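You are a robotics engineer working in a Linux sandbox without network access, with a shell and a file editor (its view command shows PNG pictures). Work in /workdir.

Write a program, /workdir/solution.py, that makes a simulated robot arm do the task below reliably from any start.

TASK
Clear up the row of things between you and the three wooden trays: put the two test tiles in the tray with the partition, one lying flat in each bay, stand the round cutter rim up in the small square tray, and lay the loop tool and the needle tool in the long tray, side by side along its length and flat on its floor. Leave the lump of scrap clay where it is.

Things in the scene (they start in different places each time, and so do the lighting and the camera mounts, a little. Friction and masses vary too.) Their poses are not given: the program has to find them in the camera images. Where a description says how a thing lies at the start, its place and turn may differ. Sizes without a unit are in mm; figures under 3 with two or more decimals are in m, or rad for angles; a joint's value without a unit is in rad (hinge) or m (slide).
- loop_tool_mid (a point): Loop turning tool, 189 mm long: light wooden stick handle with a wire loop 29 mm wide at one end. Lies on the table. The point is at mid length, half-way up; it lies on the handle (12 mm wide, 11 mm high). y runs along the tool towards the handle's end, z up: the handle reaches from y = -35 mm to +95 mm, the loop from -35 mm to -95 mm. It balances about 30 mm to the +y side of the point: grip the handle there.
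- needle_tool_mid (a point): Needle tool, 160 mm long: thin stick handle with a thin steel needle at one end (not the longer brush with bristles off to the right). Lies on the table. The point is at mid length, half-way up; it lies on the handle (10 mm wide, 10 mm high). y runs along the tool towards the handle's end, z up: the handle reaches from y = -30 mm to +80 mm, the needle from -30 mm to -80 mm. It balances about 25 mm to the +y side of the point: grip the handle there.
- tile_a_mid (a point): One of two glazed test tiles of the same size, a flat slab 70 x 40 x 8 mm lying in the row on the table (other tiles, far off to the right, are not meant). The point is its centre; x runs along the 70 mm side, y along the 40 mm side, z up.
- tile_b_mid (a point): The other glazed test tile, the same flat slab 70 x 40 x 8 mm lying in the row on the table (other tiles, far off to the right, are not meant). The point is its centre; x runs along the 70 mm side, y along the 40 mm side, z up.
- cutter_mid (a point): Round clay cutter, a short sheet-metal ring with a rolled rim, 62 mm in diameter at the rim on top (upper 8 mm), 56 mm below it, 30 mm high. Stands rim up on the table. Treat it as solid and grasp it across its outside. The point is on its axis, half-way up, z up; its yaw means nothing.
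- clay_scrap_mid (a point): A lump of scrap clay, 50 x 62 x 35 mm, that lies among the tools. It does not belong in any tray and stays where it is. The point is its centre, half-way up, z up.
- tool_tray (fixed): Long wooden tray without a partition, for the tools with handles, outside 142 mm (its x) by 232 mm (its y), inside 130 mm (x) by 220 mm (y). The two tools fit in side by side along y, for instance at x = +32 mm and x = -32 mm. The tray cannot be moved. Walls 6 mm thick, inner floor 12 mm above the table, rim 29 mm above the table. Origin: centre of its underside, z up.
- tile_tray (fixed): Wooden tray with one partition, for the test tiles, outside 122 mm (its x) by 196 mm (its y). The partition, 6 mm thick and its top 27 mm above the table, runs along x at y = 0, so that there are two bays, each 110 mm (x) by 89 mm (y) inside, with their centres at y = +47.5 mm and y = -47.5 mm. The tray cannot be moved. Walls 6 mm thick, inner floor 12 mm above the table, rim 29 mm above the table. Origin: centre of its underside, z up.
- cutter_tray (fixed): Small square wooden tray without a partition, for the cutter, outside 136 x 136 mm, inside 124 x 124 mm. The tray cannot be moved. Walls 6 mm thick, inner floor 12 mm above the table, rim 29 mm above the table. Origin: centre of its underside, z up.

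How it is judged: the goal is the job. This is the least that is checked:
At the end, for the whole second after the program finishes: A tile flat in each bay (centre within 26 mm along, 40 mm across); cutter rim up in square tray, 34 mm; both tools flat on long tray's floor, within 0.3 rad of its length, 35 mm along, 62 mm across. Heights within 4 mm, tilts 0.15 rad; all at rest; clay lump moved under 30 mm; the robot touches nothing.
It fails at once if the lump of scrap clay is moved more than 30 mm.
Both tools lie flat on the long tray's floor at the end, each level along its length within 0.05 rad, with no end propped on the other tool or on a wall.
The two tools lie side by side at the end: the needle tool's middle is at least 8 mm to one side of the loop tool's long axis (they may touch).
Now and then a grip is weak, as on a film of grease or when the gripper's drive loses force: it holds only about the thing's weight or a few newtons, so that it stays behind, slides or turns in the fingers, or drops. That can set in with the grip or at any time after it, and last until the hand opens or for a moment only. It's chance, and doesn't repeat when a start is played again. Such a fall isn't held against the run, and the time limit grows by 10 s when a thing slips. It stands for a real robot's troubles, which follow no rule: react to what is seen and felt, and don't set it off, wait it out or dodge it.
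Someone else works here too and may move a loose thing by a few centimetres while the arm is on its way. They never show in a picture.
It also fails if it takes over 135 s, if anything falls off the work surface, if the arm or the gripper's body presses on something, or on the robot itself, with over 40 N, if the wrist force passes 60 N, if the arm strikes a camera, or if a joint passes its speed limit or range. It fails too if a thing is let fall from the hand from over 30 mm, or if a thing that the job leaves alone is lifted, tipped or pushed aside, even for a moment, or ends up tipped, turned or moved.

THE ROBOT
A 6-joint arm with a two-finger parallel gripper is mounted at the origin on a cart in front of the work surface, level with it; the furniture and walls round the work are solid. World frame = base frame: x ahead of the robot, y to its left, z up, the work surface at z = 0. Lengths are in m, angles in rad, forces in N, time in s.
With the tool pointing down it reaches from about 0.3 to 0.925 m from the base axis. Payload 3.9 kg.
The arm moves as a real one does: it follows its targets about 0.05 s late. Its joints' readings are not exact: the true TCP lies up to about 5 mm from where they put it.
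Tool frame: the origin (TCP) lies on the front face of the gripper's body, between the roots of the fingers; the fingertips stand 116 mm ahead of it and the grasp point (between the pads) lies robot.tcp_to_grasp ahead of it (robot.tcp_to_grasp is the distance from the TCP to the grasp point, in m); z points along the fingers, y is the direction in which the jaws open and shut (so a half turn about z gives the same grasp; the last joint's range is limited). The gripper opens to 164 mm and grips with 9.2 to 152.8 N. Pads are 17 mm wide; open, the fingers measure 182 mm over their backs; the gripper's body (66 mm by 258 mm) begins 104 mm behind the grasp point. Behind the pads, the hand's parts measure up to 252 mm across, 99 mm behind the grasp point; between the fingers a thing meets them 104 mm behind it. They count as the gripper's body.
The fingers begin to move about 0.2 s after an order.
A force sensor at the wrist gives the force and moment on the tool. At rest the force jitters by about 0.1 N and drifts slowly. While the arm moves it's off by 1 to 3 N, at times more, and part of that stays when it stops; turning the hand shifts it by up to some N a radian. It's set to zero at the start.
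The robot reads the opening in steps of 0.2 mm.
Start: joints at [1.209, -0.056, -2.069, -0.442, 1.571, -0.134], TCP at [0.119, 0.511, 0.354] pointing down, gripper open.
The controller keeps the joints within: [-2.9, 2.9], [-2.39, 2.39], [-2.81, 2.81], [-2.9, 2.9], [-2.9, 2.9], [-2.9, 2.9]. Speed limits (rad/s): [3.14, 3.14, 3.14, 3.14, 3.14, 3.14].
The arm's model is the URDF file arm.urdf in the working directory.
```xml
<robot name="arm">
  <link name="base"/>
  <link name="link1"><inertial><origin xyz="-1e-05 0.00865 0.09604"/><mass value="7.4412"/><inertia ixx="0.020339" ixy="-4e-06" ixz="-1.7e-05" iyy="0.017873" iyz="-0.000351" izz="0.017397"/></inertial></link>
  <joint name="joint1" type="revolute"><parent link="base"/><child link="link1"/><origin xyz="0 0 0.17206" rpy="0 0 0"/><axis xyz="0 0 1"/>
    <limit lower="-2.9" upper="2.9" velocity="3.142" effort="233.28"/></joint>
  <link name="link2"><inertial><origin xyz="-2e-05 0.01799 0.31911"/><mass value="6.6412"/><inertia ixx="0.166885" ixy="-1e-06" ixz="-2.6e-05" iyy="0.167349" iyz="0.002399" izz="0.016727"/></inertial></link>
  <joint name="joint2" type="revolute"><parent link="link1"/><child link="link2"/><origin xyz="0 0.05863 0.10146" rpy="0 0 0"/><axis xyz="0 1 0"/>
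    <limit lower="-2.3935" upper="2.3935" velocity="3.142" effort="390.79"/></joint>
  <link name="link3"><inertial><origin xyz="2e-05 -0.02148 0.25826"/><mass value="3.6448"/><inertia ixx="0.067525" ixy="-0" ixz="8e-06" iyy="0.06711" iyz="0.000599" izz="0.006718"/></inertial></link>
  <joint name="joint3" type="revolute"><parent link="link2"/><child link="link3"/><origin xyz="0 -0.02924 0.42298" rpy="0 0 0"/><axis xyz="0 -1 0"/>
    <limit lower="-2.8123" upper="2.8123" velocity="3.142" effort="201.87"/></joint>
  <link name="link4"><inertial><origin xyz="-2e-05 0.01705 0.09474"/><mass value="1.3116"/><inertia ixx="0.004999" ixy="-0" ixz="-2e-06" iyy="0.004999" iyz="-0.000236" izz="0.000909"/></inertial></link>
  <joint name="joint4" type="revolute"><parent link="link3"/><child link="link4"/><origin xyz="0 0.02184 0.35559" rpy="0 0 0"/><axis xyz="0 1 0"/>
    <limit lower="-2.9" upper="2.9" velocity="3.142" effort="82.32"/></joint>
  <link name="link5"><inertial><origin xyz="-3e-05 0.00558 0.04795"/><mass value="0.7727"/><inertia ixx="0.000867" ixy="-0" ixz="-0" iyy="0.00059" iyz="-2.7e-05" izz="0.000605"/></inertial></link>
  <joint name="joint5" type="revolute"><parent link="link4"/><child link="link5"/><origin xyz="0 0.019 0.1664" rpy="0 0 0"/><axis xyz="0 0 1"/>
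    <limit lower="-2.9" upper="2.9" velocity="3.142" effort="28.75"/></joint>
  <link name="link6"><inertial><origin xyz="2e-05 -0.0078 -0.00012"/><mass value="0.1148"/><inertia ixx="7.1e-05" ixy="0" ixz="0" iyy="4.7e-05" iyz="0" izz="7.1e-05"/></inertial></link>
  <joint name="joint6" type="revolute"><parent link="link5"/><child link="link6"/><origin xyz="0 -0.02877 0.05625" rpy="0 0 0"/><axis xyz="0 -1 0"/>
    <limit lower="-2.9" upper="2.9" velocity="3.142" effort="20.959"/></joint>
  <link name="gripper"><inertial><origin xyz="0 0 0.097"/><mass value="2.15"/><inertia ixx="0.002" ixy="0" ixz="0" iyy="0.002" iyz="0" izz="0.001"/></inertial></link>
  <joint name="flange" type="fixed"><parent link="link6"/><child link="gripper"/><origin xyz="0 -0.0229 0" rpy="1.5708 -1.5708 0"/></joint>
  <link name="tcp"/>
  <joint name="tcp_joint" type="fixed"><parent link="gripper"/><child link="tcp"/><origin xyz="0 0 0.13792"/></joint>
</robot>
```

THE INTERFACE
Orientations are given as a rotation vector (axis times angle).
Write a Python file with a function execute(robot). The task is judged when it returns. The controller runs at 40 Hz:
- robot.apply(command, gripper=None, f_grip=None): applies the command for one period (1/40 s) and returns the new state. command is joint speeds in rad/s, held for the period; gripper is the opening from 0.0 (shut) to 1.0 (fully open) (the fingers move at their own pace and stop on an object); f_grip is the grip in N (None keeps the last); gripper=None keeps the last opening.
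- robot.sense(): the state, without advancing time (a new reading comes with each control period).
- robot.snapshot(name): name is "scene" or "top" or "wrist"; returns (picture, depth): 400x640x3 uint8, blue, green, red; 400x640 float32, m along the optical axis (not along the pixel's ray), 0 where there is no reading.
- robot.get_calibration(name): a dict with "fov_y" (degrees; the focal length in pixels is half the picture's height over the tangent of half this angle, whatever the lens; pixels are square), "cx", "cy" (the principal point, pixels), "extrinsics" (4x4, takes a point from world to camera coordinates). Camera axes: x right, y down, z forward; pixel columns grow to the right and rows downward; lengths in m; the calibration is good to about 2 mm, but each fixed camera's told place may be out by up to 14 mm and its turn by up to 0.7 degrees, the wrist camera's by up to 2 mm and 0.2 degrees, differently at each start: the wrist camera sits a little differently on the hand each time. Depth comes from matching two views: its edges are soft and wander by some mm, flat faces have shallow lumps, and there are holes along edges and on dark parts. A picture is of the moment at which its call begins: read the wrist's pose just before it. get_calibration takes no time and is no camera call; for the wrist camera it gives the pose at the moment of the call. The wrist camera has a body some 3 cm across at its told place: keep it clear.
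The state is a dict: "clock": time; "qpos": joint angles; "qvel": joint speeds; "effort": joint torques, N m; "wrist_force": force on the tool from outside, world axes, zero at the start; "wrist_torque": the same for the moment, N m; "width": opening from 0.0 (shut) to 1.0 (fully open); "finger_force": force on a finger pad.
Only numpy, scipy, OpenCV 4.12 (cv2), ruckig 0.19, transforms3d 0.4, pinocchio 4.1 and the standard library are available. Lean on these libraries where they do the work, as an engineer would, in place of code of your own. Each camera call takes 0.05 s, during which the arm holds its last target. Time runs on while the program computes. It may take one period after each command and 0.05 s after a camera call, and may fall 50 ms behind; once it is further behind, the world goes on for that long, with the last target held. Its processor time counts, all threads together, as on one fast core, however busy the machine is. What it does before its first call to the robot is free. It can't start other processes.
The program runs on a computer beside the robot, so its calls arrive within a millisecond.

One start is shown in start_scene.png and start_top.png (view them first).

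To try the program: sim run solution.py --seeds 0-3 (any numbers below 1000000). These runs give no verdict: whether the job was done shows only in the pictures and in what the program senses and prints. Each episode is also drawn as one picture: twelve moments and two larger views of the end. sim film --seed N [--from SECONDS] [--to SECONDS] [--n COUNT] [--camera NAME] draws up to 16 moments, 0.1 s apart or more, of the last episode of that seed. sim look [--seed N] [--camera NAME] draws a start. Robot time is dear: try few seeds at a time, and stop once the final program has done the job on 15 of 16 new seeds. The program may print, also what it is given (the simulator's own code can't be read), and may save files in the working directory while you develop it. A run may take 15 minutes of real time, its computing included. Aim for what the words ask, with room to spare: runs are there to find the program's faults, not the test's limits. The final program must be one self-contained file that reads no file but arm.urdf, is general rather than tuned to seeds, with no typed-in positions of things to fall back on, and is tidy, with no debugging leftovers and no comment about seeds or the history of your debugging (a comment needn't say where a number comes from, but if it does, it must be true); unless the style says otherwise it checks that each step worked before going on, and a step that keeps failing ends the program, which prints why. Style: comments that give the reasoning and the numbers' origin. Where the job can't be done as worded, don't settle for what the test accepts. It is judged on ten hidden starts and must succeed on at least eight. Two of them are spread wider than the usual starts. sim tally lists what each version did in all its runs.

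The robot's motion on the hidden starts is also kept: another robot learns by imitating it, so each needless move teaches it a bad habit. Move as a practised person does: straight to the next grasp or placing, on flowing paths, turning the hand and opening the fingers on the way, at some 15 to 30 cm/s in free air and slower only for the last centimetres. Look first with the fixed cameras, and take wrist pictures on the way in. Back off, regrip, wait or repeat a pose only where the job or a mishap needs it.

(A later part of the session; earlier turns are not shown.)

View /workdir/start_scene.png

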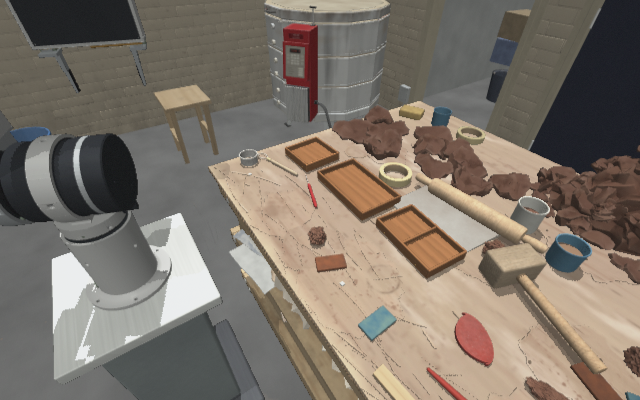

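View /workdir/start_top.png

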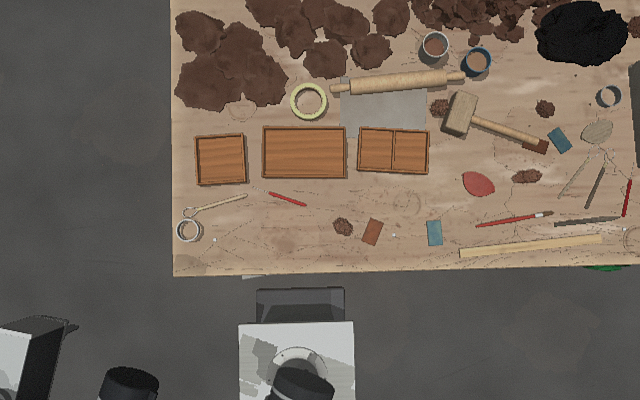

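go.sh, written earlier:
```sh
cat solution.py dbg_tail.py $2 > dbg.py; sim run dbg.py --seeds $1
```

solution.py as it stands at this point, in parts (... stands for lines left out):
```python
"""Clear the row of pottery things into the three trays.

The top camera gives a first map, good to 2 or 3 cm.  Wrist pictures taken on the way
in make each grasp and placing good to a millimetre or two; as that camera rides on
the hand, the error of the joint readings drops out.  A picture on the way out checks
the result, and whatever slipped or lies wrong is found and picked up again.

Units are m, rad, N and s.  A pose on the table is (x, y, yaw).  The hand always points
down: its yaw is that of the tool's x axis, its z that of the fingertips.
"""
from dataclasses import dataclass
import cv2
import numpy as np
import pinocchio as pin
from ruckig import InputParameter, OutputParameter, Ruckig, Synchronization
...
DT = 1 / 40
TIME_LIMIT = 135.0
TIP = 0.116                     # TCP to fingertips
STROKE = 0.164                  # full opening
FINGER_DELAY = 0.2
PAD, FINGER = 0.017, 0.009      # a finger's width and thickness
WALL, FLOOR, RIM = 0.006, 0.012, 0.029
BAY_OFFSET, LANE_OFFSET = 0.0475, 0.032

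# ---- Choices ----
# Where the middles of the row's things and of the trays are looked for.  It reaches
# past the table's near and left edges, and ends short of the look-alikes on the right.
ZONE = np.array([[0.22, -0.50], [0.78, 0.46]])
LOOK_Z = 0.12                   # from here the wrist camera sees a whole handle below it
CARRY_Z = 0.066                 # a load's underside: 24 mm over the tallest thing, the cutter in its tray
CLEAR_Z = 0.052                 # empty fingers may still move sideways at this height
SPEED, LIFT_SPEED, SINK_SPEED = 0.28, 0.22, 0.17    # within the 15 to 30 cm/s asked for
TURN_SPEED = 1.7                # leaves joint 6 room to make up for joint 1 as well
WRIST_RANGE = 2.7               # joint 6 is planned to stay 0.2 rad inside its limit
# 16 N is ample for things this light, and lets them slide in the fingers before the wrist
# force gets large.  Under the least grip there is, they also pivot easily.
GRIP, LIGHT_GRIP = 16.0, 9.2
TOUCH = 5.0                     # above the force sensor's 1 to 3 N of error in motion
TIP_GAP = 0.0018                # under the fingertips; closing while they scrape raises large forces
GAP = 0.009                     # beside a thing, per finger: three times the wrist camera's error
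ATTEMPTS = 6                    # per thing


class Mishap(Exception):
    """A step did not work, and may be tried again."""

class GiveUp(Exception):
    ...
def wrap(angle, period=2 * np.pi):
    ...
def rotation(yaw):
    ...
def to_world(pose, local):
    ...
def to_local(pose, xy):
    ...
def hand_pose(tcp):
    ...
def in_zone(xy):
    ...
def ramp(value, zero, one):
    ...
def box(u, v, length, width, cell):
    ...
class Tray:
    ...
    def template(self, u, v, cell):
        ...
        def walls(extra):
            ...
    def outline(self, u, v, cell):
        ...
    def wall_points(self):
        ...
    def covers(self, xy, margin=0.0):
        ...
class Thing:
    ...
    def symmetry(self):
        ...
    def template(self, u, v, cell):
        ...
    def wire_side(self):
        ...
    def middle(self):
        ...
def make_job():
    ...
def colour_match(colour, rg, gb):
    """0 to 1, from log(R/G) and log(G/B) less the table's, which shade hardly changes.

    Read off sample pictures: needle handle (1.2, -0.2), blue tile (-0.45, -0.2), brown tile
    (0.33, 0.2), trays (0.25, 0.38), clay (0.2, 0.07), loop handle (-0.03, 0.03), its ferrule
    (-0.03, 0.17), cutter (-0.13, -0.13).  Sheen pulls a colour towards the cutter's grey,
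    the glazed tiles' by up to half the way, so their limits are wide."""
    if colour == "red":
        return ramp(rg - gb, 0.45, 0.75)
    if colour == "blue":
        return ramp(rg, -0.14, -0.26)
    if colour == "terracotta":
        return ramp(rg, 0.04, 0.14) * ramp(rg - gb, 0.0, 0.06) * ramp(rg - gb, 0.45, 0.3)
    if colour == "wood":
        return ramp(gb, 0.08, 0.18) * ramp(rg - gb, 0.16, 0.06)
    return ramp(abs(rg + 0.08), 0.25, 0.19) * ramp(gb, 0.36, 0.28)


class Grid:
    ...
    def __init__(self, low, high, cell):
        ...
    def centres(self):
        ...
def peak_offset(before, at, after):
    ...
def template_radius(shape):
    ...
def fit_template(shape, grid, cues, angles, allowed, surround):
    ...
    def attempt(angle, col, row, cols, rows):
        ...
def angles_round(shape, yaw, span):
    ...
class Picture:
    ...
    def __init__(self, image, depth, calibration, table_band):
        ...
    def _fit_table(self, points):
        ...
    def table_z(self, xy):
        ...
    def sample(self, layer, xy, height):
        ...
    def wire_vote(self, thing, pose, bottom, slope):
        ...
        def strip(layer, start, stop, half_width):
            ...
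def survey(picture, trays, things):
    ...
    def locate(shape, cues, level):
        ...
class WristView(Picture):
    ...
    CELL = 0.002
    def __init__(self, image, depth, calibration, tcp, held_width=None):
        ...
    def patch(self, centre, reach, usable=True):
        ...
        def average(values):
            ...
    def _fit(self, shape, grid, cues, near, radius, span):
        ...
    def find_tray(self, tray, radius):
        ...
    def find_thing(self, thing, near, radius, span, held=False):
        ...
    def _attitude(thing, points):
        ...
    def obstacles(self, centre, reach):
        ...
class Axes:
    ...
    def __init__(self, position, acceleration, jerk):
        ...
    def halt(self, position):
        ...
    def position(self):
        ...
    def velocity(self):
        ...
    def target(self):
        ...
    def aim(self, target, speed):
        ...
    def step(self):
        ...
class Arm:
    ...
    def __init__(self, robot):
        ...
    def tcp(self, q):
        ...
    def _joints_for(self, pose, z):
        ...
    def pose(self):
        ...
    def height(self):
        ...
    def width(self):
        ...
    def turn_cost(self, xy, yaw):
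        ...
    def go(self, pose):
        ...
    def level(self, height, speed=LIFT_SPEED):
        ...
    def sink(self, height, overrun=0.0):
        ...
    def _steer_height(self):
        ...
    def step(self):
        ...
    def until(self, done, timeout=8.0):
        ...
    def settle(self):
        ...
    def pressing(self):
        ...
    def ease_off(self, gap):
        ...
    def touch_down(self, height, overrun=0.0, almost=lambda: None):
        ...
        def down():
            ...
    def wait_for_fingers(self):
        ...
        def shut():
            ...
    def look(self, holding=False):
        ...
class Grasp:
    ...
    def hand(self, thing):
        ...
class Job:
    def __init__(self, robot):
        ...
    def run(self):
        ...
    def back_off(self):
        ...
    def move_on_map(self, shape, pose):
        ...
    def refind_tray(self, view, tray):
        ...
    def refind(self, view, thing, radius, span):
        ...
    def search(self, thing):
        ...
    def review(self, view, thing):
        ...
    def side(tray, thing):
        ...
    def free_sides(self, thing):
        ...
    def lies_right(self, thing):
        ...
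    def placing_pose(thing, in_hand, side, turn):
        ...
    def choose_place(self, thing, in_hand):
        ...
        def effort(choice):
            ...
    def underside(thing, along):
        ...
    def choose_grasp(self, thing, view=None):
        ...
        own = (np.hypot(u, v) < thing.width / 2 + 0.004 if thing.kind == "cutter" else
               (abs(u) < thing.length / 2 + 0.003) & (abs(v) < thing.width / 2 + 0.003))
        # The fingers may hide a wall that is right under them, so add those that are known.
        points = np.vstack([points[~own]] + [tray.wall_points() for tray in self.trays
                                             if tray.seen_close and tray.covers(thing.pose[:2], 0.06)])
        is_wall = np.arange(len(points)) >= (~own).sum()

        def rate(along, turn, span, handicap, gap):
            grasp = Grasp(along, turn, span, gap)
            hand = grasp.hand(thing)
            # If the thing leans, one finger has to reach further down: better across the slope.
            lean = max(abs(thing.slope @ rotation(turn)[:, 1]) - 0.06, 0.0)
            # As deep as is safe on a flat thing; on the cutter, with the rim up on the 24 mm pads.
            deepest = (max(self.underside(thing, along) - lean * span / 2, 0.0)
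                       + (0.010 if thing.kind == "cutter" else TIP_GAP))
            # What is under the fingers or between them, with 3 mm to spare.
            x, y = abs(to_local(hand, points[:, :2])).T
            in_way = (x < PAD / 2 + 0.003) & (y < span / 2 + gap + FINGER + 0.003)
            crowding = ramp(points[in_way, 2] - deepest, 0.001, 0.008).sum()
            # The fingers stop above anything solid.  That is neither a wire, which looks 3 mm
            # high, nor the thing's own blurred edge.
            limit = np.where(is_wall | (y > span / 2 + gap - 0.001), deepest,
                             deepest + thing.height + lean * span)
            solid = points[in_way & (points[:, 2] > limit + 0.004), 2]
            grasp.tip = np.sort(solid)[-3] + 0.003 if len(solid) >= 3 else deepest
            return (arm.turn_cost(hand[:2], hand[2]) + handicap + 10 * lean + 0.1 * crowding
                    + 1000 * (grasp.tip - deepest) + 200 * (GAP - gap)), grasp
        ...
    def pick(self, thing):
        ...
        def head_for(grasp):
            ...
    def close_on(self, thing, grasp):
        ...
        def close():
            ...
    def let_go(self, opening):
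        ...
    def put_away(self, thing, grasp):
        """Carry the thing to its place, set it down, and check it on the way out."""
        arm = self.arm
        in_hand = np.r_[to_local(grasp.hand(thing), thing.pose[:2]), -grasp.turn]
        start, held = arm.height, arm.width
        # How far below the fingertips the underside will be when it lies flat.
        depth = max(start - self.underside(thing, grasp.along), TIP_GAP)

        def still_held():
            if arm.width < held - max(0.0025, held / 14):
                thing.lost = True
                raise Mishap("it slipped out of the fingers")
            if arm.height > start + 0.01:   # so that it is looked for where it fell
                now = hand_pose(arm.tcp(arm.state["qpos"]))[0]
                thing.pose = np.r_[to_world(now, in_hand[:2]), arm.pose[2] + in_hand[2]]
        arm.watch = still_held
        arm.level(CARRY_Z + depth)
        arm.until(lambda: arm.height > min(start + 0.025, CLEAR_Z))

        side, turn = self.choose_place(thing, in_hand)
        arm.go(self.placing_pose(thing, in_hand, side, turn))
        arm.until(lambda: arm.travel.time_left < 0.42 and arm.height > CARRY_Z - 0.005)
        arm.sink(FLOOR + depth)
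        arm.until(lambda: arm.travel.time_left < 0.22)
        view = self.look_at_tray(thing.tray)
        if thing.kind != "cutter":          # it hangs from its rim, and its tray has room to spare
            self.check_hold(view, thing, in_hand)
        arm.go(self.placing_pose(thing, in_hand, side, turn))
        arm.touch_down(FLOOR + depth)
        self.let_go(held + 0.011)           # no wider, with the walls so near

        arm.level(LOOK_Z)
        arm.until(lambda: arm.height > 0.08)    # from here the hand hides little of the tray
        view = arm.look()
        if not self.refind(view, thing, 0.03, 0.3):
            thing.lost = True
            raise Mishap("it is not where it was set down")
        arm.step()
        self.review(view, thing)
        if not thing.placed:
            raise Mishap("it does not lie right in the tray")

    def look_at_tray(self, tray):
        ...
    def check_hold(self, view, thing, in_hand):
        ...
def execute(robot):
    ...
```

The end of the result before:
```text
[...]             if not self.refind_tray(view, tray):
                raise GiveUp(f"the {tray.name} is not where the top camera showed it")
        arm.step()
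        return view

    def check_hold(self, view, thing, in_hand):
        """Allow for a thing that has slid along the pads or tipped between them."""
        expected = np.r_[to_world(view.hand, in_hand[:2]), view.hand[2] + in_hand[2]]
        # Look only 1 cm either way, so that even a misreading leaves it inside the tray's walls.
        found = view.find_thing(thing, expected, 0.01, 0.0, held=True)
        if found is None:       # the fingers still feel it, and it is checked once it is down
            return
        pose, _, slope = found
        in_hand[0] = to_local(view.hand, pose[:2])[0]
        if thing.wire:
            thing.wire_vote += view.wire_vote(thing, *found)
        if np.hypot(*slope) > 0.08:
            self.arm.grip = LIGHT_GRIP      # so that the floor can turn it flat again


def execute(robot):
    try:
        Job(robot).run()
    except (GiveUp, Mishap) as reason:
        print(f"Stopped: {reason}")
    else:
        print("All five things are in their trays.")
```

```bash
cd /workdir; sed -n 330,845p solution.py
```

```bash
cd /workdir; for f in data/r_*.txt old/r_*.txt; do grep -A1 "find_thing.*needle" $f | awk '/find_thing/{h=($0~/held/)?"H":""} /wire_vote/{printf "%s%s ",h,$4} END{print ""}'; done; awk 'length>110' solution.py
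```

```text
        world = np.dstack([xy, self.table_z(xy) + height]).astype(np.float32)
        camera = cv2.transform(world, self.extrinsics[:3])
        pixels = camera[..., :2] / camera[..., 2:] * self.focal + self.centre
        return cv2.remap(layer.astype(np.float32), pixels.astype(np.float32), None, cv2.INTER_LINEAR)

    def wire_vote(self, thing, pose, bottom, slope):
        """-1 to 1: above 0 if the tool's wire is at the handle's forward end.

        One end in view is enough: if it is bare, that speaks for the other."""
        def strip(layer, start, stop, half_width):
            """The layer across the tool's axis, at each mm along it that is not hidden."""
            local = np.dstack(np.meshgrid(np.linspace(start, stop, int(abs(stop - start) / 0.001)),
                                          np.linspace(-half_width, half_width, 9)))
            where = to_world(pose, local), bottom + thing.height / 2 + slope[0] * local[..., 0]
            return self.sample(layer, *where)[:, self.sample(self.clear, *where).min(axis=0) > 0.99]

        half, vote = thing.length / 2, 0.0
        if thing.ferrule:       # in the pictures the brass is 0.07 to 0.15 greener than the wood
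            green = self.gb - self.rg
            wood = strip(green, -0.05, 0.05, 0.002)
            for end in (1, -1):
                tip = strip(green, end * (half - 0.014), end * (half - 0.004), 0.002)
                if tip.shape[1] > 4 and wood.size:
                    vote += end * (ramp(np.median(tip) - np.median(wood), 0.015, 0.065) - 0.5)
        else:                   # the needle shows as a line brighter or greyer than its surroundings
            blue, _, red = self.logs
            line = np.maximum(*(cv2.morphologyEx(layer, cv2.MORPH_TOPHAT, np.ones((5, 5), np.uint8))
                                for layer in (0.7 * blue, blue - red)))
            for end in (1, -1):
                hits = strip(line, end * (half + 0.005), end * (half + 0.04), 0.004).max(axis=0) > 0.13
                vote += end * (hits - 0.5).sum() / 35
        return vote


def survey(picture, trays, things):
    """Give every tray and thing a first pose from the top camera.

    From there the depth is lumpy by several mm: that shows the tray walls and the
    cutter, while the flat things have to be told by colour."""
    grid = Grid(ZONE[0] - 0.09, ZONE[1] + 0.09, 0.003)
    xy = grid.centres()
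    free = in_zone(xy)
    uncovered = np.ones(free.shape, bool)
    height = np.where(picture.valid, picture.height, 0)
    rg, gb = (cv2.GaussianBlur(layer, (0, 0), 0.6) for layer in (picture.rg, picture.gb))

    def locate(shape, cues, level):
        cues = [(template, 2 * picture.sample(layer, xy, level) * uncovered - 1)
                for template, layer in cues]
        shape.pose, score = fit_template(shape, grid, cues, angles_round(shape, 0.0, np.pi / 2),
                                         free, surround=1.0)
        return score

    wood = colour_match("wood", rg, gb) * ramp(height, 0.0, 0.006)
    walls = wood * ramp(height, 0.012, 0.022)
    for tray in trays:          # largest first, so that a small one is not fitted into a large one
        if locate(tray, [(tray.outline, wood), (tray.template, walls)], RIM) < 0.3:
            raise GiveUp(f"the top camera does not show the {tray.name}")
        free &= ~tray.covers(xy, 0.003)
        uncovered &= ~tray.covers(xy)

    free &= xy[..., 0] < max(tray.pose[0] for tray in trays)    # the row is this side of the trays
    for thing in things:
        layer = colour_match(thing.colour, rg, gb) * (height > -0.02)   # not the floor
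        if thing.kind == "cutter":      # greyer than the table, and raised
            layer = layer * ramp(rg + gb, -0.03, -0.15) * ramp(height, 0.002, 0.010)
        elif thing.colour == "pale":
            # The loop's handle is the table's colour but for a trace more green.  Taking
            # that against the median of 11 pixels (30 mm) leaves only narrow things.
            green = np.clip(128 + 500 * (gb - rg), 0, 255).astype(np.uint8)
            layer = layer * ramp((green - cv2.medianBlur(green, 11).astype(float)) / 500, 0.0, 0.06)
        elif thing.colour == "terracotta":
            layer = layer * ramp(height, 0.018, 0.011)      # the clay lump is brown too, but taller
        thing.lost = locate(thing, [(thing.template, layer)], thing.height) < 0.15
        if thing.ferrule:       # the needle is too thin for this camera
            thing.wire_vote = picture.wire_vote(thing, thing.pose, 0.0, (0.0, 0.0))


class WristView(Picture):
    """A wrist picture.  Its depth is good to about 1 mm, so it shows all things in relief."""
    CELL = 0.002

    def __init__(self, image, depth, calibration, tcp, held_width=None):
        super().__init__(image, depth, calibration, table_band=0.013)
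        self.hand, tip_z = hand_pose(tcp)
        self.tip_height = tip_z - self.table_z(self.hand[:2])
        # Blank out the hand, and the pixels round it where its depth smears into the table's.
        x, y, z = cv2.split(cv2.transform(self.points, np.linalg.inv(tcp)[:3]))
        hand = self.valid & (z < TIP + 0.004)
        if held_width is not None:      # keep what is between and beyond the pads
            hand &= (z < 0.07) | ((abs(x) < PAD / 2 + 0.004) & (abs(y) > held_width / 2 - 0.002))
        self.clear = cv2.dilate(hand.astype(np.uint8), np.ones((9, 9), np.uint8)) == 0
        jump = cv2.morphologyEx(z, cv2.MORPH_GRADIENT, np.ones((3, 3), np.uint8))
        self.valid &= self.clear & (jump < 0.045)

    def patch(self, centre, reach, usable=True):
        """A grid round `centre`, the pixels in it, and a function that averages them by cell."""
        grid = Grid(centre - reach, centre + reach, self.CELL)
        cx, cy = map(float, centre)
        pixels = np.flatnonzero(self.valid & usable & (self.height > -0.01)
                                & (abs(self.x - cx) < reach) & (abs(self.y - cy) < reach))
        col, row = (np.rint((layer.take(pixels) - low) / grid.cell).astype(int)
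                    for layer, low in zip((self.x, self.y), grid.low))
        cells = row * grid.nx + col
        count = np.maximum(np.bincount(cells, minlength=grid.nx * grid.ny), 1)

        def average(values):
            return (np.bincount(cells, values, len(count)) / count).reshape(grid.ny, grid.nx)
        return grid, pixels, average

    def _fit(self, shape, grid, cues, near, radius, span):
        """The shape's best pose, the share of it that is seen, and how right that part looks."""
        xy = grid.centres()
        allowed = (np.linalg.norm(xy - near[:2], axis=-1) < radius) & in_zone(xy)
        # With little weight on the surround, a shape that is half hidden is pinned by its seen end.
        pose, _ = fit_template(shape, grid, cues, angles_round(shape, near[2], span), allowed, 0.5)
        if pose is None:
            return None, 0.0, 0.0
        template, evidence = cues[0]
        inside, around = template(*to_local(pose, xy).transpose(2, 0, 1), grid.cell)
        seen = inside[evidence != 0].sum() / inside.sum()
        right = inside[evidence > 0].sum() / inside.sum() - around[evidence > 0].sum() / around.sum()
        return pose, seen, right / max(seen, 1e-6)

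    def find_tray(self, tray, radius):
        """The tray's pose, or None if too little of it is seen."""
        low = self.height < RIM + 0.008             # leaves out what the hand carries
        grid, pixels, average = self.patch(tray.pose[:2], radius + template_radius(tray), low)
        height = self.height.take(pixels)
        wood = colour_match("wood", self.rg.take(pixels), self.gb.take(pixels))
        # The walls place it sharply; its floor tells its own walls from a neighbour's.
        cues = [(tray.template, average(2 * wood * ramp(height, FLOOR + 0.005, RIM - 0.005) - 1)),
                (tray.outline, average(2 * wood * ramp(height, 0.004, 0.008) - 1))]
        pose, seen, right = self._fit(tray, grid, cues, tray.pose, radius, 0.1)
        return pose if seen > 0.25 and right > 0.4 else None

    def find_thing(self, thing, near, radius, span, held=False):
        """(pose, bottom, slope) of the thing within `radius` and `span` of `near`, or None."""
        grid, pixels, average = self.patch(near[:2], radius + template_radius(thing))
        x, y, height, rg, gb = (layer.take(pixels) for layer in
                                (self.x, self.y, self.height, self.rg, self.gb))
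        level = 0.02 if held else 0.4 * thing.height
        match = ramp(height, level - 0.0015, level + 0.0015) * colour_match(thing.colour, rg, gb)
        evidence = average(2 * match - 1).astype(np.float32)
        if thing.kind != "tile":    # handles and rims are narrow: rule out patches 18 mm wide or more
            disc = cv2.getStructuringElement(cv2.MORPH_ELLIPSE, (9, 9))
            wide = cv2.morphologyEx(evidence, cv2.MORPH_OPEN, disc)
            evidence[cv2.dilate(wide, None) > 0] = -1
        if held and thing.wire:     # and, up in the air, a wire that looks like more of the handle
            evidence = np.minimum(evidence, cv2.morphologyEx(
                np.sign(evidence), cv2.MORPH_OPEN, cv2.getStructuringElement(cv2.MORPH_CROSS, (3, 3))))
        pose, seen, right = self._fit(thing, grid, [(thing.template, evidence)], near, radius, span)
        # In sample pictures the thin rim rated 0.5 to 0.6 and the rest 0.7 or more, and of a
        # handle in the fingers only a quarter showed.
        if seen < (0.15 if held else 0.3) or right < (0.33 if thing.kind == "cutter" else 0.55):
            return None
        good = match > 0.5
        points = np.c_[to_local(pose, np.c_[x[good], y[good]]), height[good]]
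        bottom, slope = self._attitude(thing, points)
        if thing.kind == "tile":    # the clay lump has a tile's colour and nearly its size, but is not flat
            u, v, height = points[box(*points.T[:2], thing.length, thing.width, self.CELL) > 0].T
            if np.median(abs(bottom + thing.height + slope[0] * u + slope[1] * v - height)) > 0.0012:
                return None
        return (pose, bottom, slope) if bottom > -0.004 else None

    @staticmethod
    def _attitude(thing, points):
        """The height of the thing's underside at its middle, and the slopes of its top."""
        u, v, height = points.T
        if thing.kind == "cutter":      # the rim's crest in each of 12 sectors
            on = abs(np.hypot(u, v) - thing.width / 2) < 0.007
            part = np.floor(np.arctan2(v, u) * 6 / np.pi)
        elif thing.kind == "tool":      # the handle's crest every 12 mm, short of its tapered ends
            on = (abs(u) < thing.length / 2 - 0.010) & (abs(v) < thing.width / 2)
            part = np.floor(u / 0.012)
        else:                           # the face in 12 mm patches, short of its soft edges
            on = (abs(u) < thing.length / 2 - 0.005) & (abs(v) < thing.width / 2 - 0.005)
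            part = np.floor(u / 0.012) * 10 + np.floor(v / 0.012)
        crest = []
        for label in np.unique(part[on]):
            group = points[on & (part == label)]
            if len(group) >= 12:
                level = np.percentile(group[:, 2], 50 if thing.kind == "tile" else 85)
                crest.append([*group[:, :2].mean(axis=0), level])
        if len(crest) < 3:
            return np.median(height) - thing.height, (0.0, 0.0)
        u, v, height = np.transpose(crest)
        design = np.c_[np.ones(len(u)), u, v * (thing.kind != "tool")]
        while True:                     # drop the worst sample while any is over 3 mm out
            top, along, across = fit = np.linalg.lstsq(design, height, rcond=None)[0]
            error = abs(height - design @ fit)
            if error.max() < 0.003 or len(height) <= 4:
                break
            design, height = (np.delete(a, error.argmax(), axis=0) for a in (design, height))
        if thing.kind == "cutter":
            top += 0.002                # soft depth flattens the thin rim by about this much
        return top - thing.height, (along, across)

    def obstacles(self, centre, reach):
        """Points (x, y, height) round `centre`, one per cell that is seen."""
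        grid, pixels, average = self.patch(centre, reach)
        height = average(self.height.take(pixels))
        raised = height > 0.002
        return np.c_[grid.centres()[raised], height[raised]]


# ========================================================================== motion

class Axes:
    """A jerk-limited reference for some coordinates, which can be re-aimed at any time."""

    def __init__(self, position, acceleration, jerk):
        n = len(position)
        self.generator, self.input, self.output = Ruckig(n, DT), InputParameter(n), OutputParameter(n)
        self.input.max_acceleration, self.input.max_jerk = acceleration, jerk
        self.input.synchronization = Synchronization.Phase      # a straight line from rest
        self.halt(position)

    def halt(self, position):
        self.input.current_position = self.input.target_position = list(position)
        self.input.current_velocity = self.input.current_acceleration = [0.0] * len(position)
        self.aim(position, [1.0] * len(position))
        self.time_left = 0.0

    @property
    def position(self):
        return np.array(self.input.current_position)

    @property
    def velocity(self):
        return np.array(self.input.current_velocity)

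    @property
    def target(self):
        return np.array(self.input.target_position)

    def aim(self, target, speed):
        self.input.target_position, self.input.max_velocity = list(target), list(speed)
        self.time_left = np.inf         # known after the next step

    def step(self):
        self.generator.update(self.input, self.output)
        self.output.pass_to_input(self.input)
        self.time_left = max(self.output.trajectory.duration - self.output.time, 0.0)


class Arm:
    """Moves the hand.  Travel over the table and height have a reference each, so that
    rising, crossing and sinking overlap into one arc."""

    def __init__(self, robot):
        self.robot = robot
        self.model = pin.buildModelFromUrdf("arm.urdf")
        self.data = self.model.createData()
        self.frame = self.model.getFrameId("tcp")
        self.state = robot.sense()
        self.q = np.array(self.state["qpos"], float)    # the controller's target
        pose, z = hand_pose(self.tcp(self.q))
        self.travel = Axes(pose, [0.9, 0.9, 5.0], [6.0, 6.0, 30.0])
        self.lift = Axes([z], [1.0], [8.0])
        self.table_z = 0.0      # where the joint readings put the table under the hand
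        self.tip_error = None   # the wrist camera's error in that, once the table has been felt
        self.goal_height, self.climb_speed, self.sinking, self.overrun = z, LIFT_SPEED, False, 0.0
        self.opening, self.grip = STROKE, GRIP
        self.forces = []        # upward force on the hand, one reading a period
        self.free_force = 0.0   # the sensor's reading in free air
        self.jolted_until = 0.0
        self.watch = None       # called after every period; may raise a Mishap

    def tcp(self, q):
        pin.framesForwardKinematics(self.model, self.data, q)
        return self.data.oMf[self.frame].homogeneous.copy()

    def _joints_for(self, pose, z):
        c, s = np.cos(pose[2]), np.sin(pose[2])
        down = np.array([[c, s, 0], [s, -c, 0], [0, 0, -1]])
        q = self.q.copy()
        for _ in range(3):      # Newton steps; the last target is a close start
            tcp = self.tcp(q)
            error = np.r_[np.r_[pose[:2], z + TIP] - tcp[:3, 3], pin.log3(down @ tcp[:3, :3].T)]
            jacobian = pin.computeFrameJacobian(self.model, self.data, q, self.frame,
                                                pin.LOCAL_WORLD_ALIGNED)
            q += jacobian.T @ np.linalg.solve(jacobian @ jacobian.T + 1e-6 * np.eye(6), error)
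        return q

    @property
    def pose(self):
        return self.travel.position

    @property
    def height(self):
        return self.lift.position[0] - self.table_z

    @property
    def width(self):
        return self.state["width"] * STROKE

    def turn_cost(self, xy, yaw):
        """How far the hand must turn to have this yaw at `xy`; infinite if joint 6 cannot."""
        shoulder = np.arctan2(xy[1], xy[0]) - np.arcsin(0.07 / np.hypot(*xy))   # 70 mm: the URDF's side offsets
        wrist = abs(shoulder - yaw)
        return abs(yaw - self.pose[2]) + 0.1 * wrist if wrist < WRIST_RANGE else np.inf

    def go(self, pose):
        way = abs(pose[:2] - self.pose[:2])
        speed = SPEED * max(way.max() / max(np.hypot(*way), 1e-9), 0.7)     # the limit is per axis
        self.travel.aim(pose, [speed, speed, TURN_SPEED])

    def level(self, height, speed=LIFT_SPEED):
        self.goal_height, self.climb_speed, self.sinking = height, speed, False

    def sink(self, height, overrun=0.0):
        """Go down, slowing to a creep at `height`, and stop `overrun` below that.

        The arm is stiff (some 40 N/mm measured), so it must meet the table at about 1 cm/s."""
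        self.goal_height, self.overrun, self.sinking = height, overrun, True

    def _steer_height(self):
        goal, stop = self.goal_height, self.goal_height - self.overrun
        if not self.sinking:
            self.lift.aim([goal + self.table_z], [self.climb_speed])
            return
        # Stay above the things until lined up, or about to be.
        off = abs(self.travel.target - self.pose) @ [1, 1, 0.05]
        if self.travel.time_left > 0.25 and off > 0.006:
            goal = stop = max(goal, min(CLEAR_Z, self.height))
        # Aiming only part of the way ahead draws the braking out, and can never overshoot.
        # The least lead, 0.4 mm, gives a creep of about 8 mm/s.
        lead = 0.0004 + 0.42 * max(self.height - goal, 0.0)
        self.lift.aim([max(self.height - lead, stop) + self.table_z], [SINK_SPEED])

    def step(self):
        self._steer_height()
        self.travel.step()
        self.lift.step()
        command = (self._joints_for(self.pose, self.lift.position[0]) - self.q) / DT
        command /= max(1.0, abs(command).max() / 2.8)       # the joints' limit is 3.14 rad/s
        self.q += command * DT
        self.state = self.robot.apply(command, gripper=self.opening / STROKE, f_grip=self.grip)
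        self.forces.append(self.state["wrist_force"][2])
        if self.watch:
            self.watch()

    def until(self, done, timeout=8.0):
        for _ in range(int(timeout / DT)):
            self.step()
            if done():
                return
        raise Mishap("a move did not finish")

    def settle(self):
        self.until(lambda: self.travel.time_left == 0 and self.lift.time_left == 0)

    @property
    def pressing(self):
        return self.forces[-1] - self.free_force > TOUCH and self.state["clock"] > self.jolted_until

    def ease_off(self, gap):
        """Stop `gap` above where the hand is; the reference had run on ahead of the arm."""
        z = hand_pose(self.tcp(self.state["qpos"]))[1]
        self.lift.halt([z + 0.0003])
        self.level(z + gap - self.table_z)
        return z - self.table_z

    def touch_down(self, height, overrun=0.0, almost=lambda: None):
        """Sink until the hand is down or meets something.  Returns the height of the touch, if any.

        `almost` is called in the last 1.5 mm, which take about as long as the fingers' delay."""
        self.sink(height, overrun)
        self.free_force = np.median(self.forces[-16:])

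        def down():
            left = self.height - (height - overrun)
            if left < 0.0015:
                almost()
            return self.pressing or left < 0.0002
        self.until(down)
        return self.ease_off(0.0003) if self.pressing else None

    def wait_for_fingers(self):
        """Until they have shut as far as they can; gives way if they scrape on something."""
        widths = [self.width]

        def shut():
            widths.append(self.width)
            if self.pressing and self.lift.time_left == 0:
                self.ease_off(0.001)
            moved = widths[0] - widths[-1] > 0.003 or len(widths) * DT > 2 * FINGER_DELAY
            return moved and len(widths) > 3 and abs(widths[-1] - widths[-3]) < 0.0003
        self.until(shut)

    def look(self, holding=False):
        state = self.robot.sense()
        calibration = self.robot.get_calibration("wrist")
        image, depth = self.robot.snapshot("wrist")
        view = WristView(image, depth, calibration, self.tcp(state["qpos"]),
                         self.width if holding else None)
        self.jolted_until = state["clock"] + 0.22   # the halt for the picture shakes the force sensor
        self.table_z = view.table_z(view.hand[:2]) + (self.tip_error or 0.0)
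        return view


# ========================================================================= the job

@dataclass
class Grasp:
    along: float        # from the thing's pose, along its yaw
    turn: float         # the hand's yaw less the thing's
    span: float         # of the thing between the fingers
    gap: float          # left between each finger and the thing on the way down
    tip: float = 0.0    # the fingertips' height

    def hand(self, thing):
        return np.r_[to_world(thing.pose, [self.along, 0]), thing.pose[2] + self.turn]


class Job:
    def __init__(self, robot):
        self.trays, self.things = make_job()
        self.arm = Arm(robot)
        calibration = robot.get_calibration("top")
        survey(Picture(*robot.snapshot("top"), calibration, table_band=0.03), self.trays, self.things)

    def run(self):
        arm = self.arm
        while todo := [thing for thing in self.things if not thing.placed]:
            # What has gone astray is dealt with at once, as it may lie in the way; then the
            # nearest.  What is hemmed in waits, since its neighbour may be next to go.
            thing = min(todo, key=lambda t: (t.hemmed_in, t.attempts == 0, t.lost,
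                                             np.linalg.norm(t.pose[:2] - arm.pose[:2])))
            if arm.state["clock"] > TIME_LIMIT - 8:     # a thing takes 6 or 7 s
                raise GiveUp(f"no time is left for the {thing.name}")
            thing.attempts += 1
            try:
                if thing.lost:
                    self.search(thing)
                if not thing.placed:
                    self.put_away(thing, self.pick(thing))
            except Mishap as mishap:
                print(f"{arm.state['clock']:.1f} s, {thing.name}: {mishap}")
                self.back_off()
                if thing.attempts >= ATTEMPTS:
                    raise GiveUp(f"{ATTEMPTS} attempts at the {thing.name} failed; the last: {mishap}")
        arm.settle()

    def back_off(self):
        """After a mishap: stop, and rise clear of the things with the hand empty."""
        arm = self.arm
        arm.watch = None
        arm.go(arm.pose + 0.2 * arm.travel.velocity)    # about the way it takes to brake
        if arm.lift.velocity[0] < 0:
            arm.ease_off(0.0)   # at once: shutting fingers must not come down on what they dropped
        arm.level(max(arm.height, LOOK_Z))
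        if arm.opening == 0:
            arm.wait_for_fingers()
            if arm.width > 0.004:       # caught again, askew: lay it down rather than let it fall
                arm.touch_down(FLOOR + 0.01)
                self.let_go(arm.width + 0.011)
                arm.level(LOOK_Z)
        arm.until(lambda: arm.height > CLEAR_Z)

    # ---- keeping the map up to date ----

    def move_on_map(self, shape, pose):
        """Take over a pose from the wrist camera.  The top camera's error is much the same
        everywhere, so what only it has seen shifts along with a tray or with the very first find."""
        everything = self.trays + self.things
        if not shape.seen_close and (shape in self.trays or not any(s.seen_close for s in everything)):
            shift = np.r_[pose[:2] - shape.pose[:2], 0]
            for other in everything:
                if not other.seen_close:
                    other.pose = other.pose + shift
        shape.pose, shape.seen_close = pose, True

    def refind_tray(self, view, tray):
        # The top camera's 14 mm and 0.7 degrees make 30 mm, and a moved first find adds to that.
        pose = view.find_tray(tray, 0.02 if any(t.seen_close for t in self.trays) else 0.05)
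        if pose is not None:
            self.move_on_map(tray, pose)
        return pose is not None

    def refind(self, view, thing, radius, span):
        found = view.find_thing(thing, thing.pose, radius, span)
        if found is None:
            return False
        pose, thing.bottom, thing.slope = found
        if thing.wire:
            if abs(pose[2] - thing.pose[2]) > 1.0:      # the ends can no longer be matched up
                thing.wire_vote = 0.0
            thing.wire_vote += view.wire_vote(thing, *found)
        self.move_on_map(thing, pose)
        thing.lost = False
        return True

    def search(self, thing):
        """Look for a thing from ever higher up: first where it was last, then over the whole row."""
        arm = self.arm
        thing.wire_vote = 0.0
        arm.opening = thing.width + 2 * GAP
        spot = thing.pose[:2] - rotation(arm.pose[2]) @ [0.04, 0]   # the hand hides what is behind it
        here = np.r_[np.clip(spot, ZONE[0] + 0.1, ZONE[1] - 0.1), arm.pose[2]]
        overview = np.r_[ZONE[0, 0] + 0.2, 0.0, 0.0]    # sees 14 cm back and 29 cm ahead
        for pose, height, radius in ((here, 0.14, 0.15), (here, 0.26, 0.3), (overview, 0.32, 0.9)):
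            if np.isfinite(arm.turn_cost(pose[:2], pose[2])):
                arm.go(pose)
            arm.level(height)
            arm.settle()
            view = arm.look()
            if self.refind(view, thing, radius, np.pi / 2):
                self.review(view, thing)
                return
        raise Mishap("it is nowhere to be seen")

    def review(self, view, thing):
        """Judge a thing just seen, and again those that it may have knocked."""
        for other in self.things:
```

```text
-0.50 -0.50 H-0.36 -0.30 -0.50 
0.50 0.50 H0.50 0.50 
0.50 0.50 H0.50 0.50 0.13 
0.50 0.50 H0.50 0.50 
0.50 0.50 H0.50 0.50 
-0.44 -0.44 H-0.47 -0.41 
-0.83 -0.50 -0.50 H-0.50 -0.50 
-0.50 -0.50 H-0.44 -0.44 -0.71 
0.50 0.50 0.51 0.47 0.39 H0.50 0.50 
0.47 0.41 H0.50 0.50 0.86 

-0.50 -0.50 -0.86 -0.50 -0.50 -0.50 -0.50 -0.50 -0.50 -0.50 -0.50 -0.50 -0.50 
        shoulder = np.arctan2(xy[1], xy[0]) - np.arcsin(0.07 / np.hypot(*xy))   # 70 mm: the URDF's side offsets
```

```bash
cd /workdir; python3 - <<'E'
s=open('solution.py').read()
def rep(a,b):
    global s
    assert s.count(a)==1,a
    s=s.replace(a,b)
rep('''        shoulder = np.arctan2(xy[1], xy[0]) - np.arcsin(0.07 / np.hypot(*xy))   # 70 mm: the URDF's side offsets
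''','''        # The URDF's links put the wrist 70 mm to one side of the plane that joint 1 turns.
        shoulder = np.arctan2(xy[1], xy[0]) - np.arcsin(0.07 / np.hypot(*xy))
''')
rep('''            if arm.width > 0.004:       # caught again, askew: lay it down rather than let it fall
''','''            if arm.width > 0.004 and arm.state["finger_force"] > 0.3:
                # It is caught again, askew: lay it down rather than let it fall.
''')
rep("in make each grasp and placing good to a millimetre or two;","in make each grasp and placing good to a few millimetres;")
rep("# from here the wrist camera sees a whole handle below it","# from here the wrist camera sees some 7 cm behind the fingers")
rep("# beside a thing, per finger: three times the wrist camera's error","# beside a thing, per finger: three times the wrist camera's 3 mm error")
rep("(some 40 N/mm measured)","(force traces show some 40 N/mm)")
rep("the glazed tiles' by up to half the way","the glazed tiles' by about half the way at worst")
rep('''"""Points (x, y, height) round `centre`, one per cell that is seen."""''','''"""Points (x, y, height) round `centre`, one for each cell that stands above the table."""''')
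rep('''        self.travel = Axes(pose,''','''        # Gentle enough that the 2.15 kg hand's inertia puts no more than about 2 N on the sensor.
        self.travel = Axes(pose,''')
rep('''        arm.until(lambda: arm.travel.time_left < 0.42 and''','''        # Start down while still braking, to round the corner; look once the speed is low.
        arm.until(lambda: arm.travel.time_left < 0.42 and''')
rep('''            if arm.width < held - max(0.0025, held / 14):
''','''            if arm.width < held - max(0.0025, held / 14):   # more than a thing settling in the pads
''')
rep('''        def rate(along, turn, span, handicap, gap):
''','''        def rate(along, turn, span, handicap, gap):
            """The cost, in radians of turning: a mm less depth is worth 1, as is the narrow gap."""
''')
open('solution.py','w').write(s)
E
python3 - <<'E'
import numpy as np, solution as S, time
rng=np.random.default_rng(0); err=0; n=0
t=S.Axes([.4,0,0],[.9,.9,5],[6,6,30]); z=S.Axes([.1],[1.],[8.])
for i in range(40000):
    k=rng.random(); tgt=t.target+rng.normal(size=3)*10**rng.uniform(-9,-2)*(rng.random(3)<.8) if k<.6 else np.r_[rng.uniform(.3,.7),rng.uniform(-.4,.3),rng.uniform(-3,3) if k<.9 else t.target[2]]
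    if k>.97: tgt=t.position+.2*t.velocity
    v=rng.uniform(.196,.28); t.aim(tgt,[v,v,1.7]); g=rng.uniform(0,.12); mode=rng.random()<.5
    for j in range(rng.integers(1,60)):
        h=z.position[0]
        z.aim([max(h-.0004-.42*max(h-g,0),g)] if mode and h>g else [g],[.17 if mode else .22]); n+=1
        try: t.step(); z.step()
        except Exception as e: err+=1; print(str(e)[:100]); t.halt(t.position); z.halt(z.position)
print(n,err)
class R:
    q=np.array([1.209,-0.056,-2.069,-0.442,1.571,-0.134]); m=0; lo=q.copy(); hi=q.copy()
    def sense(s): return dict(qpos=s.q,wrist_force=np.zeros(3),width=1,clock=0)
    def apply(s,c,**k): s.q=s.q+c/40; s.m=max(s.m,abs(c).max()); s.lo=np.minimum(s.lo,s.q); s.hi=np.maximum(s.hi,s.q); return s.sense()
r=R(); a=S.Arm(r); a.go(np.r_[.3,.1,0]); a.settle()
for i in range(200):
    xy=np.r_[rng.uniform(.28,.72),rng.uniform(-.5,.36)]; y=rng.uniform(-1.6,1.6); y=min(y+np.pi*np.arange(-2,3),key=lambda y:a.turn_cost(xy,y))
    a.go(np.r_[xy,y]); a.level(rng.choice([0,.12,.32])); a.settle()
print(r.m,r.lo.round(2),r.hi.round(2))
E
cat > inj3.py <<'E'

# test only: spoil the top camera's poses, to exercise the wide search
_sv=survey
def survey(p,trays,things):
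    _sv(p,trays,things)
    for t in things: t.pose=t.pose+[0,-.3*np.sign(t.pose[1]+.05),.7]; t.lost=True; t.seen_close=True
E
rm old/*; mv data/r_* old/; bash go.sh 28,29 inj3.py; grep -h -E "tip (2|3)[0-9][0-9]" data/r_*.txt | cut -c1-150
```

```text

[ruckig] error in step 2 in dof: 2 for t sync: 0.000000 input: 
inp.synchronization = Synchronizati

[ruckig] error in step 2 in dof: 2 for t sync: 0.000000 input: 
inp.synchronization = Synchronizati

[ruckig] error in step 2 in dof: 2 for t sync: 0.000000 input: 
inp.synchronization = Synchronizati

[ruckig] error in step 2 in dof: 2 for t sync: 0.000000 input: 
inp.synchronization = Synchronizati

[ruckig] error in step 2 in dof: 2 for t sync: 0.000000 input: 
inp.synchronization = Synchronizati

[ruckig] error in step 2 in dof: 2 for t sync: 0.000000 input: 
inp.synchronization = Synchronizati
1200459 6
2.294054919681132 [-1.13 -0.76 -2.91 -1.81  1.57 -2.65] [ 1.21  0.92 -1.16  0.13  1.57  2.66]
seed 28: ran (49.76 s, 0.81 s of it while the program computed)
  peaks (forces smoothed over 0.04 s; joint_speed as a share of its limit): {'wrist_N': 9.61, 'joint_speed': 0.6}
  printed:
    data/r_5313183842103
    All five things are in their trays.
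seed 29: ran (53.12 s, 0.72 s of it while the program computed)
  peaks (forces smoothed over 0.04 s; joint_speed as a share of its limit): {'wrist_N': 8.16, 'joint_speed': 0.56}
  printed:
    data/r_5313152147700
    All five things are in their trays.
seed 28 drawn, picture: /workdir/pics/film_52_28.png
seed 29 drawn, picture: /workdir/pics/film_52_29.png
2 run
  3.84 find_thing 45ms blue tile {} tip 261 None
  5.30 find_thing 131ms blue tile {} tip 321 [ 421.3 -211.8    9.3] d[  -2.3 -303.7  -41.5] b -0.1 [-0.001  0.001]
 13.88 find_thing 16ms cutter {} tip 260 None
 14.90 find_thing 120ms cutter {} tip 320 [ 429.3 -422.1   40.1] d[  -4.5 -308.1    0. ] b -3.7 [-0.023 -0.022]
 25.18 find_thing 51ms needle tool {} tip 260 [378.1 293.4  28.6] d[ -1.1 298.7 -40.8] b -0.8 [-0.002  0.   ]
 34.52 find_thing 47ms brown tile {} tip 260 None
 36.49 find_thing 151ms brown tile {} tip 321 [457.9 -36.9 -81.7] d[ -0.7 296.1 -40.1] b -0.2 [-0.014  0.023]
 44.74 find_thing 54ms loop tool {} tip 260 [432.  143.4 -56.6] d[  2.  298.5 -40.1] b -1.1 [-0.001  0.   ]
  3.35 find_thing 42ms brown tile {} tip 261 None
  4.85 find_thing 180ms brown tile {} tip 321 [430.9 -72.4  64.5] d[   1.  -318.   -39.4] b -0.3 [-0.003  0.004]
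 13.57 find_thing 60ms loop tool {} tip 262 [393.2 121.3  74.5] d[  2.6 287.8 -40.1] b -1.8 [-0.004  0.   ]
 21.23 find_thing 52ms needle tool {} tip 262 None
 22.88 find_thing 164ms needle tool {} tip 323 [ 417.6 -233.4  -10.7] d[   5.  -320.8  -40.1] b -1.7 [0.007 0.   ]
 31.86 find_thing 45ms blue tile {} tip 262 None
 33.43 find_thing 156ms blue tile {} tip 323 [ 453.3 -324.6   21.5] d[-3.000e-01 -3.208e+02 -4.010e+01] b -0.2 [ 0.005 -0.01 ]
 41.98 find_thing 17ms cutter {} tip 262 [373.6 239.6  40.1] d[  3.8 290.1   0. ] b -2.9 [0.002 0.019]
```

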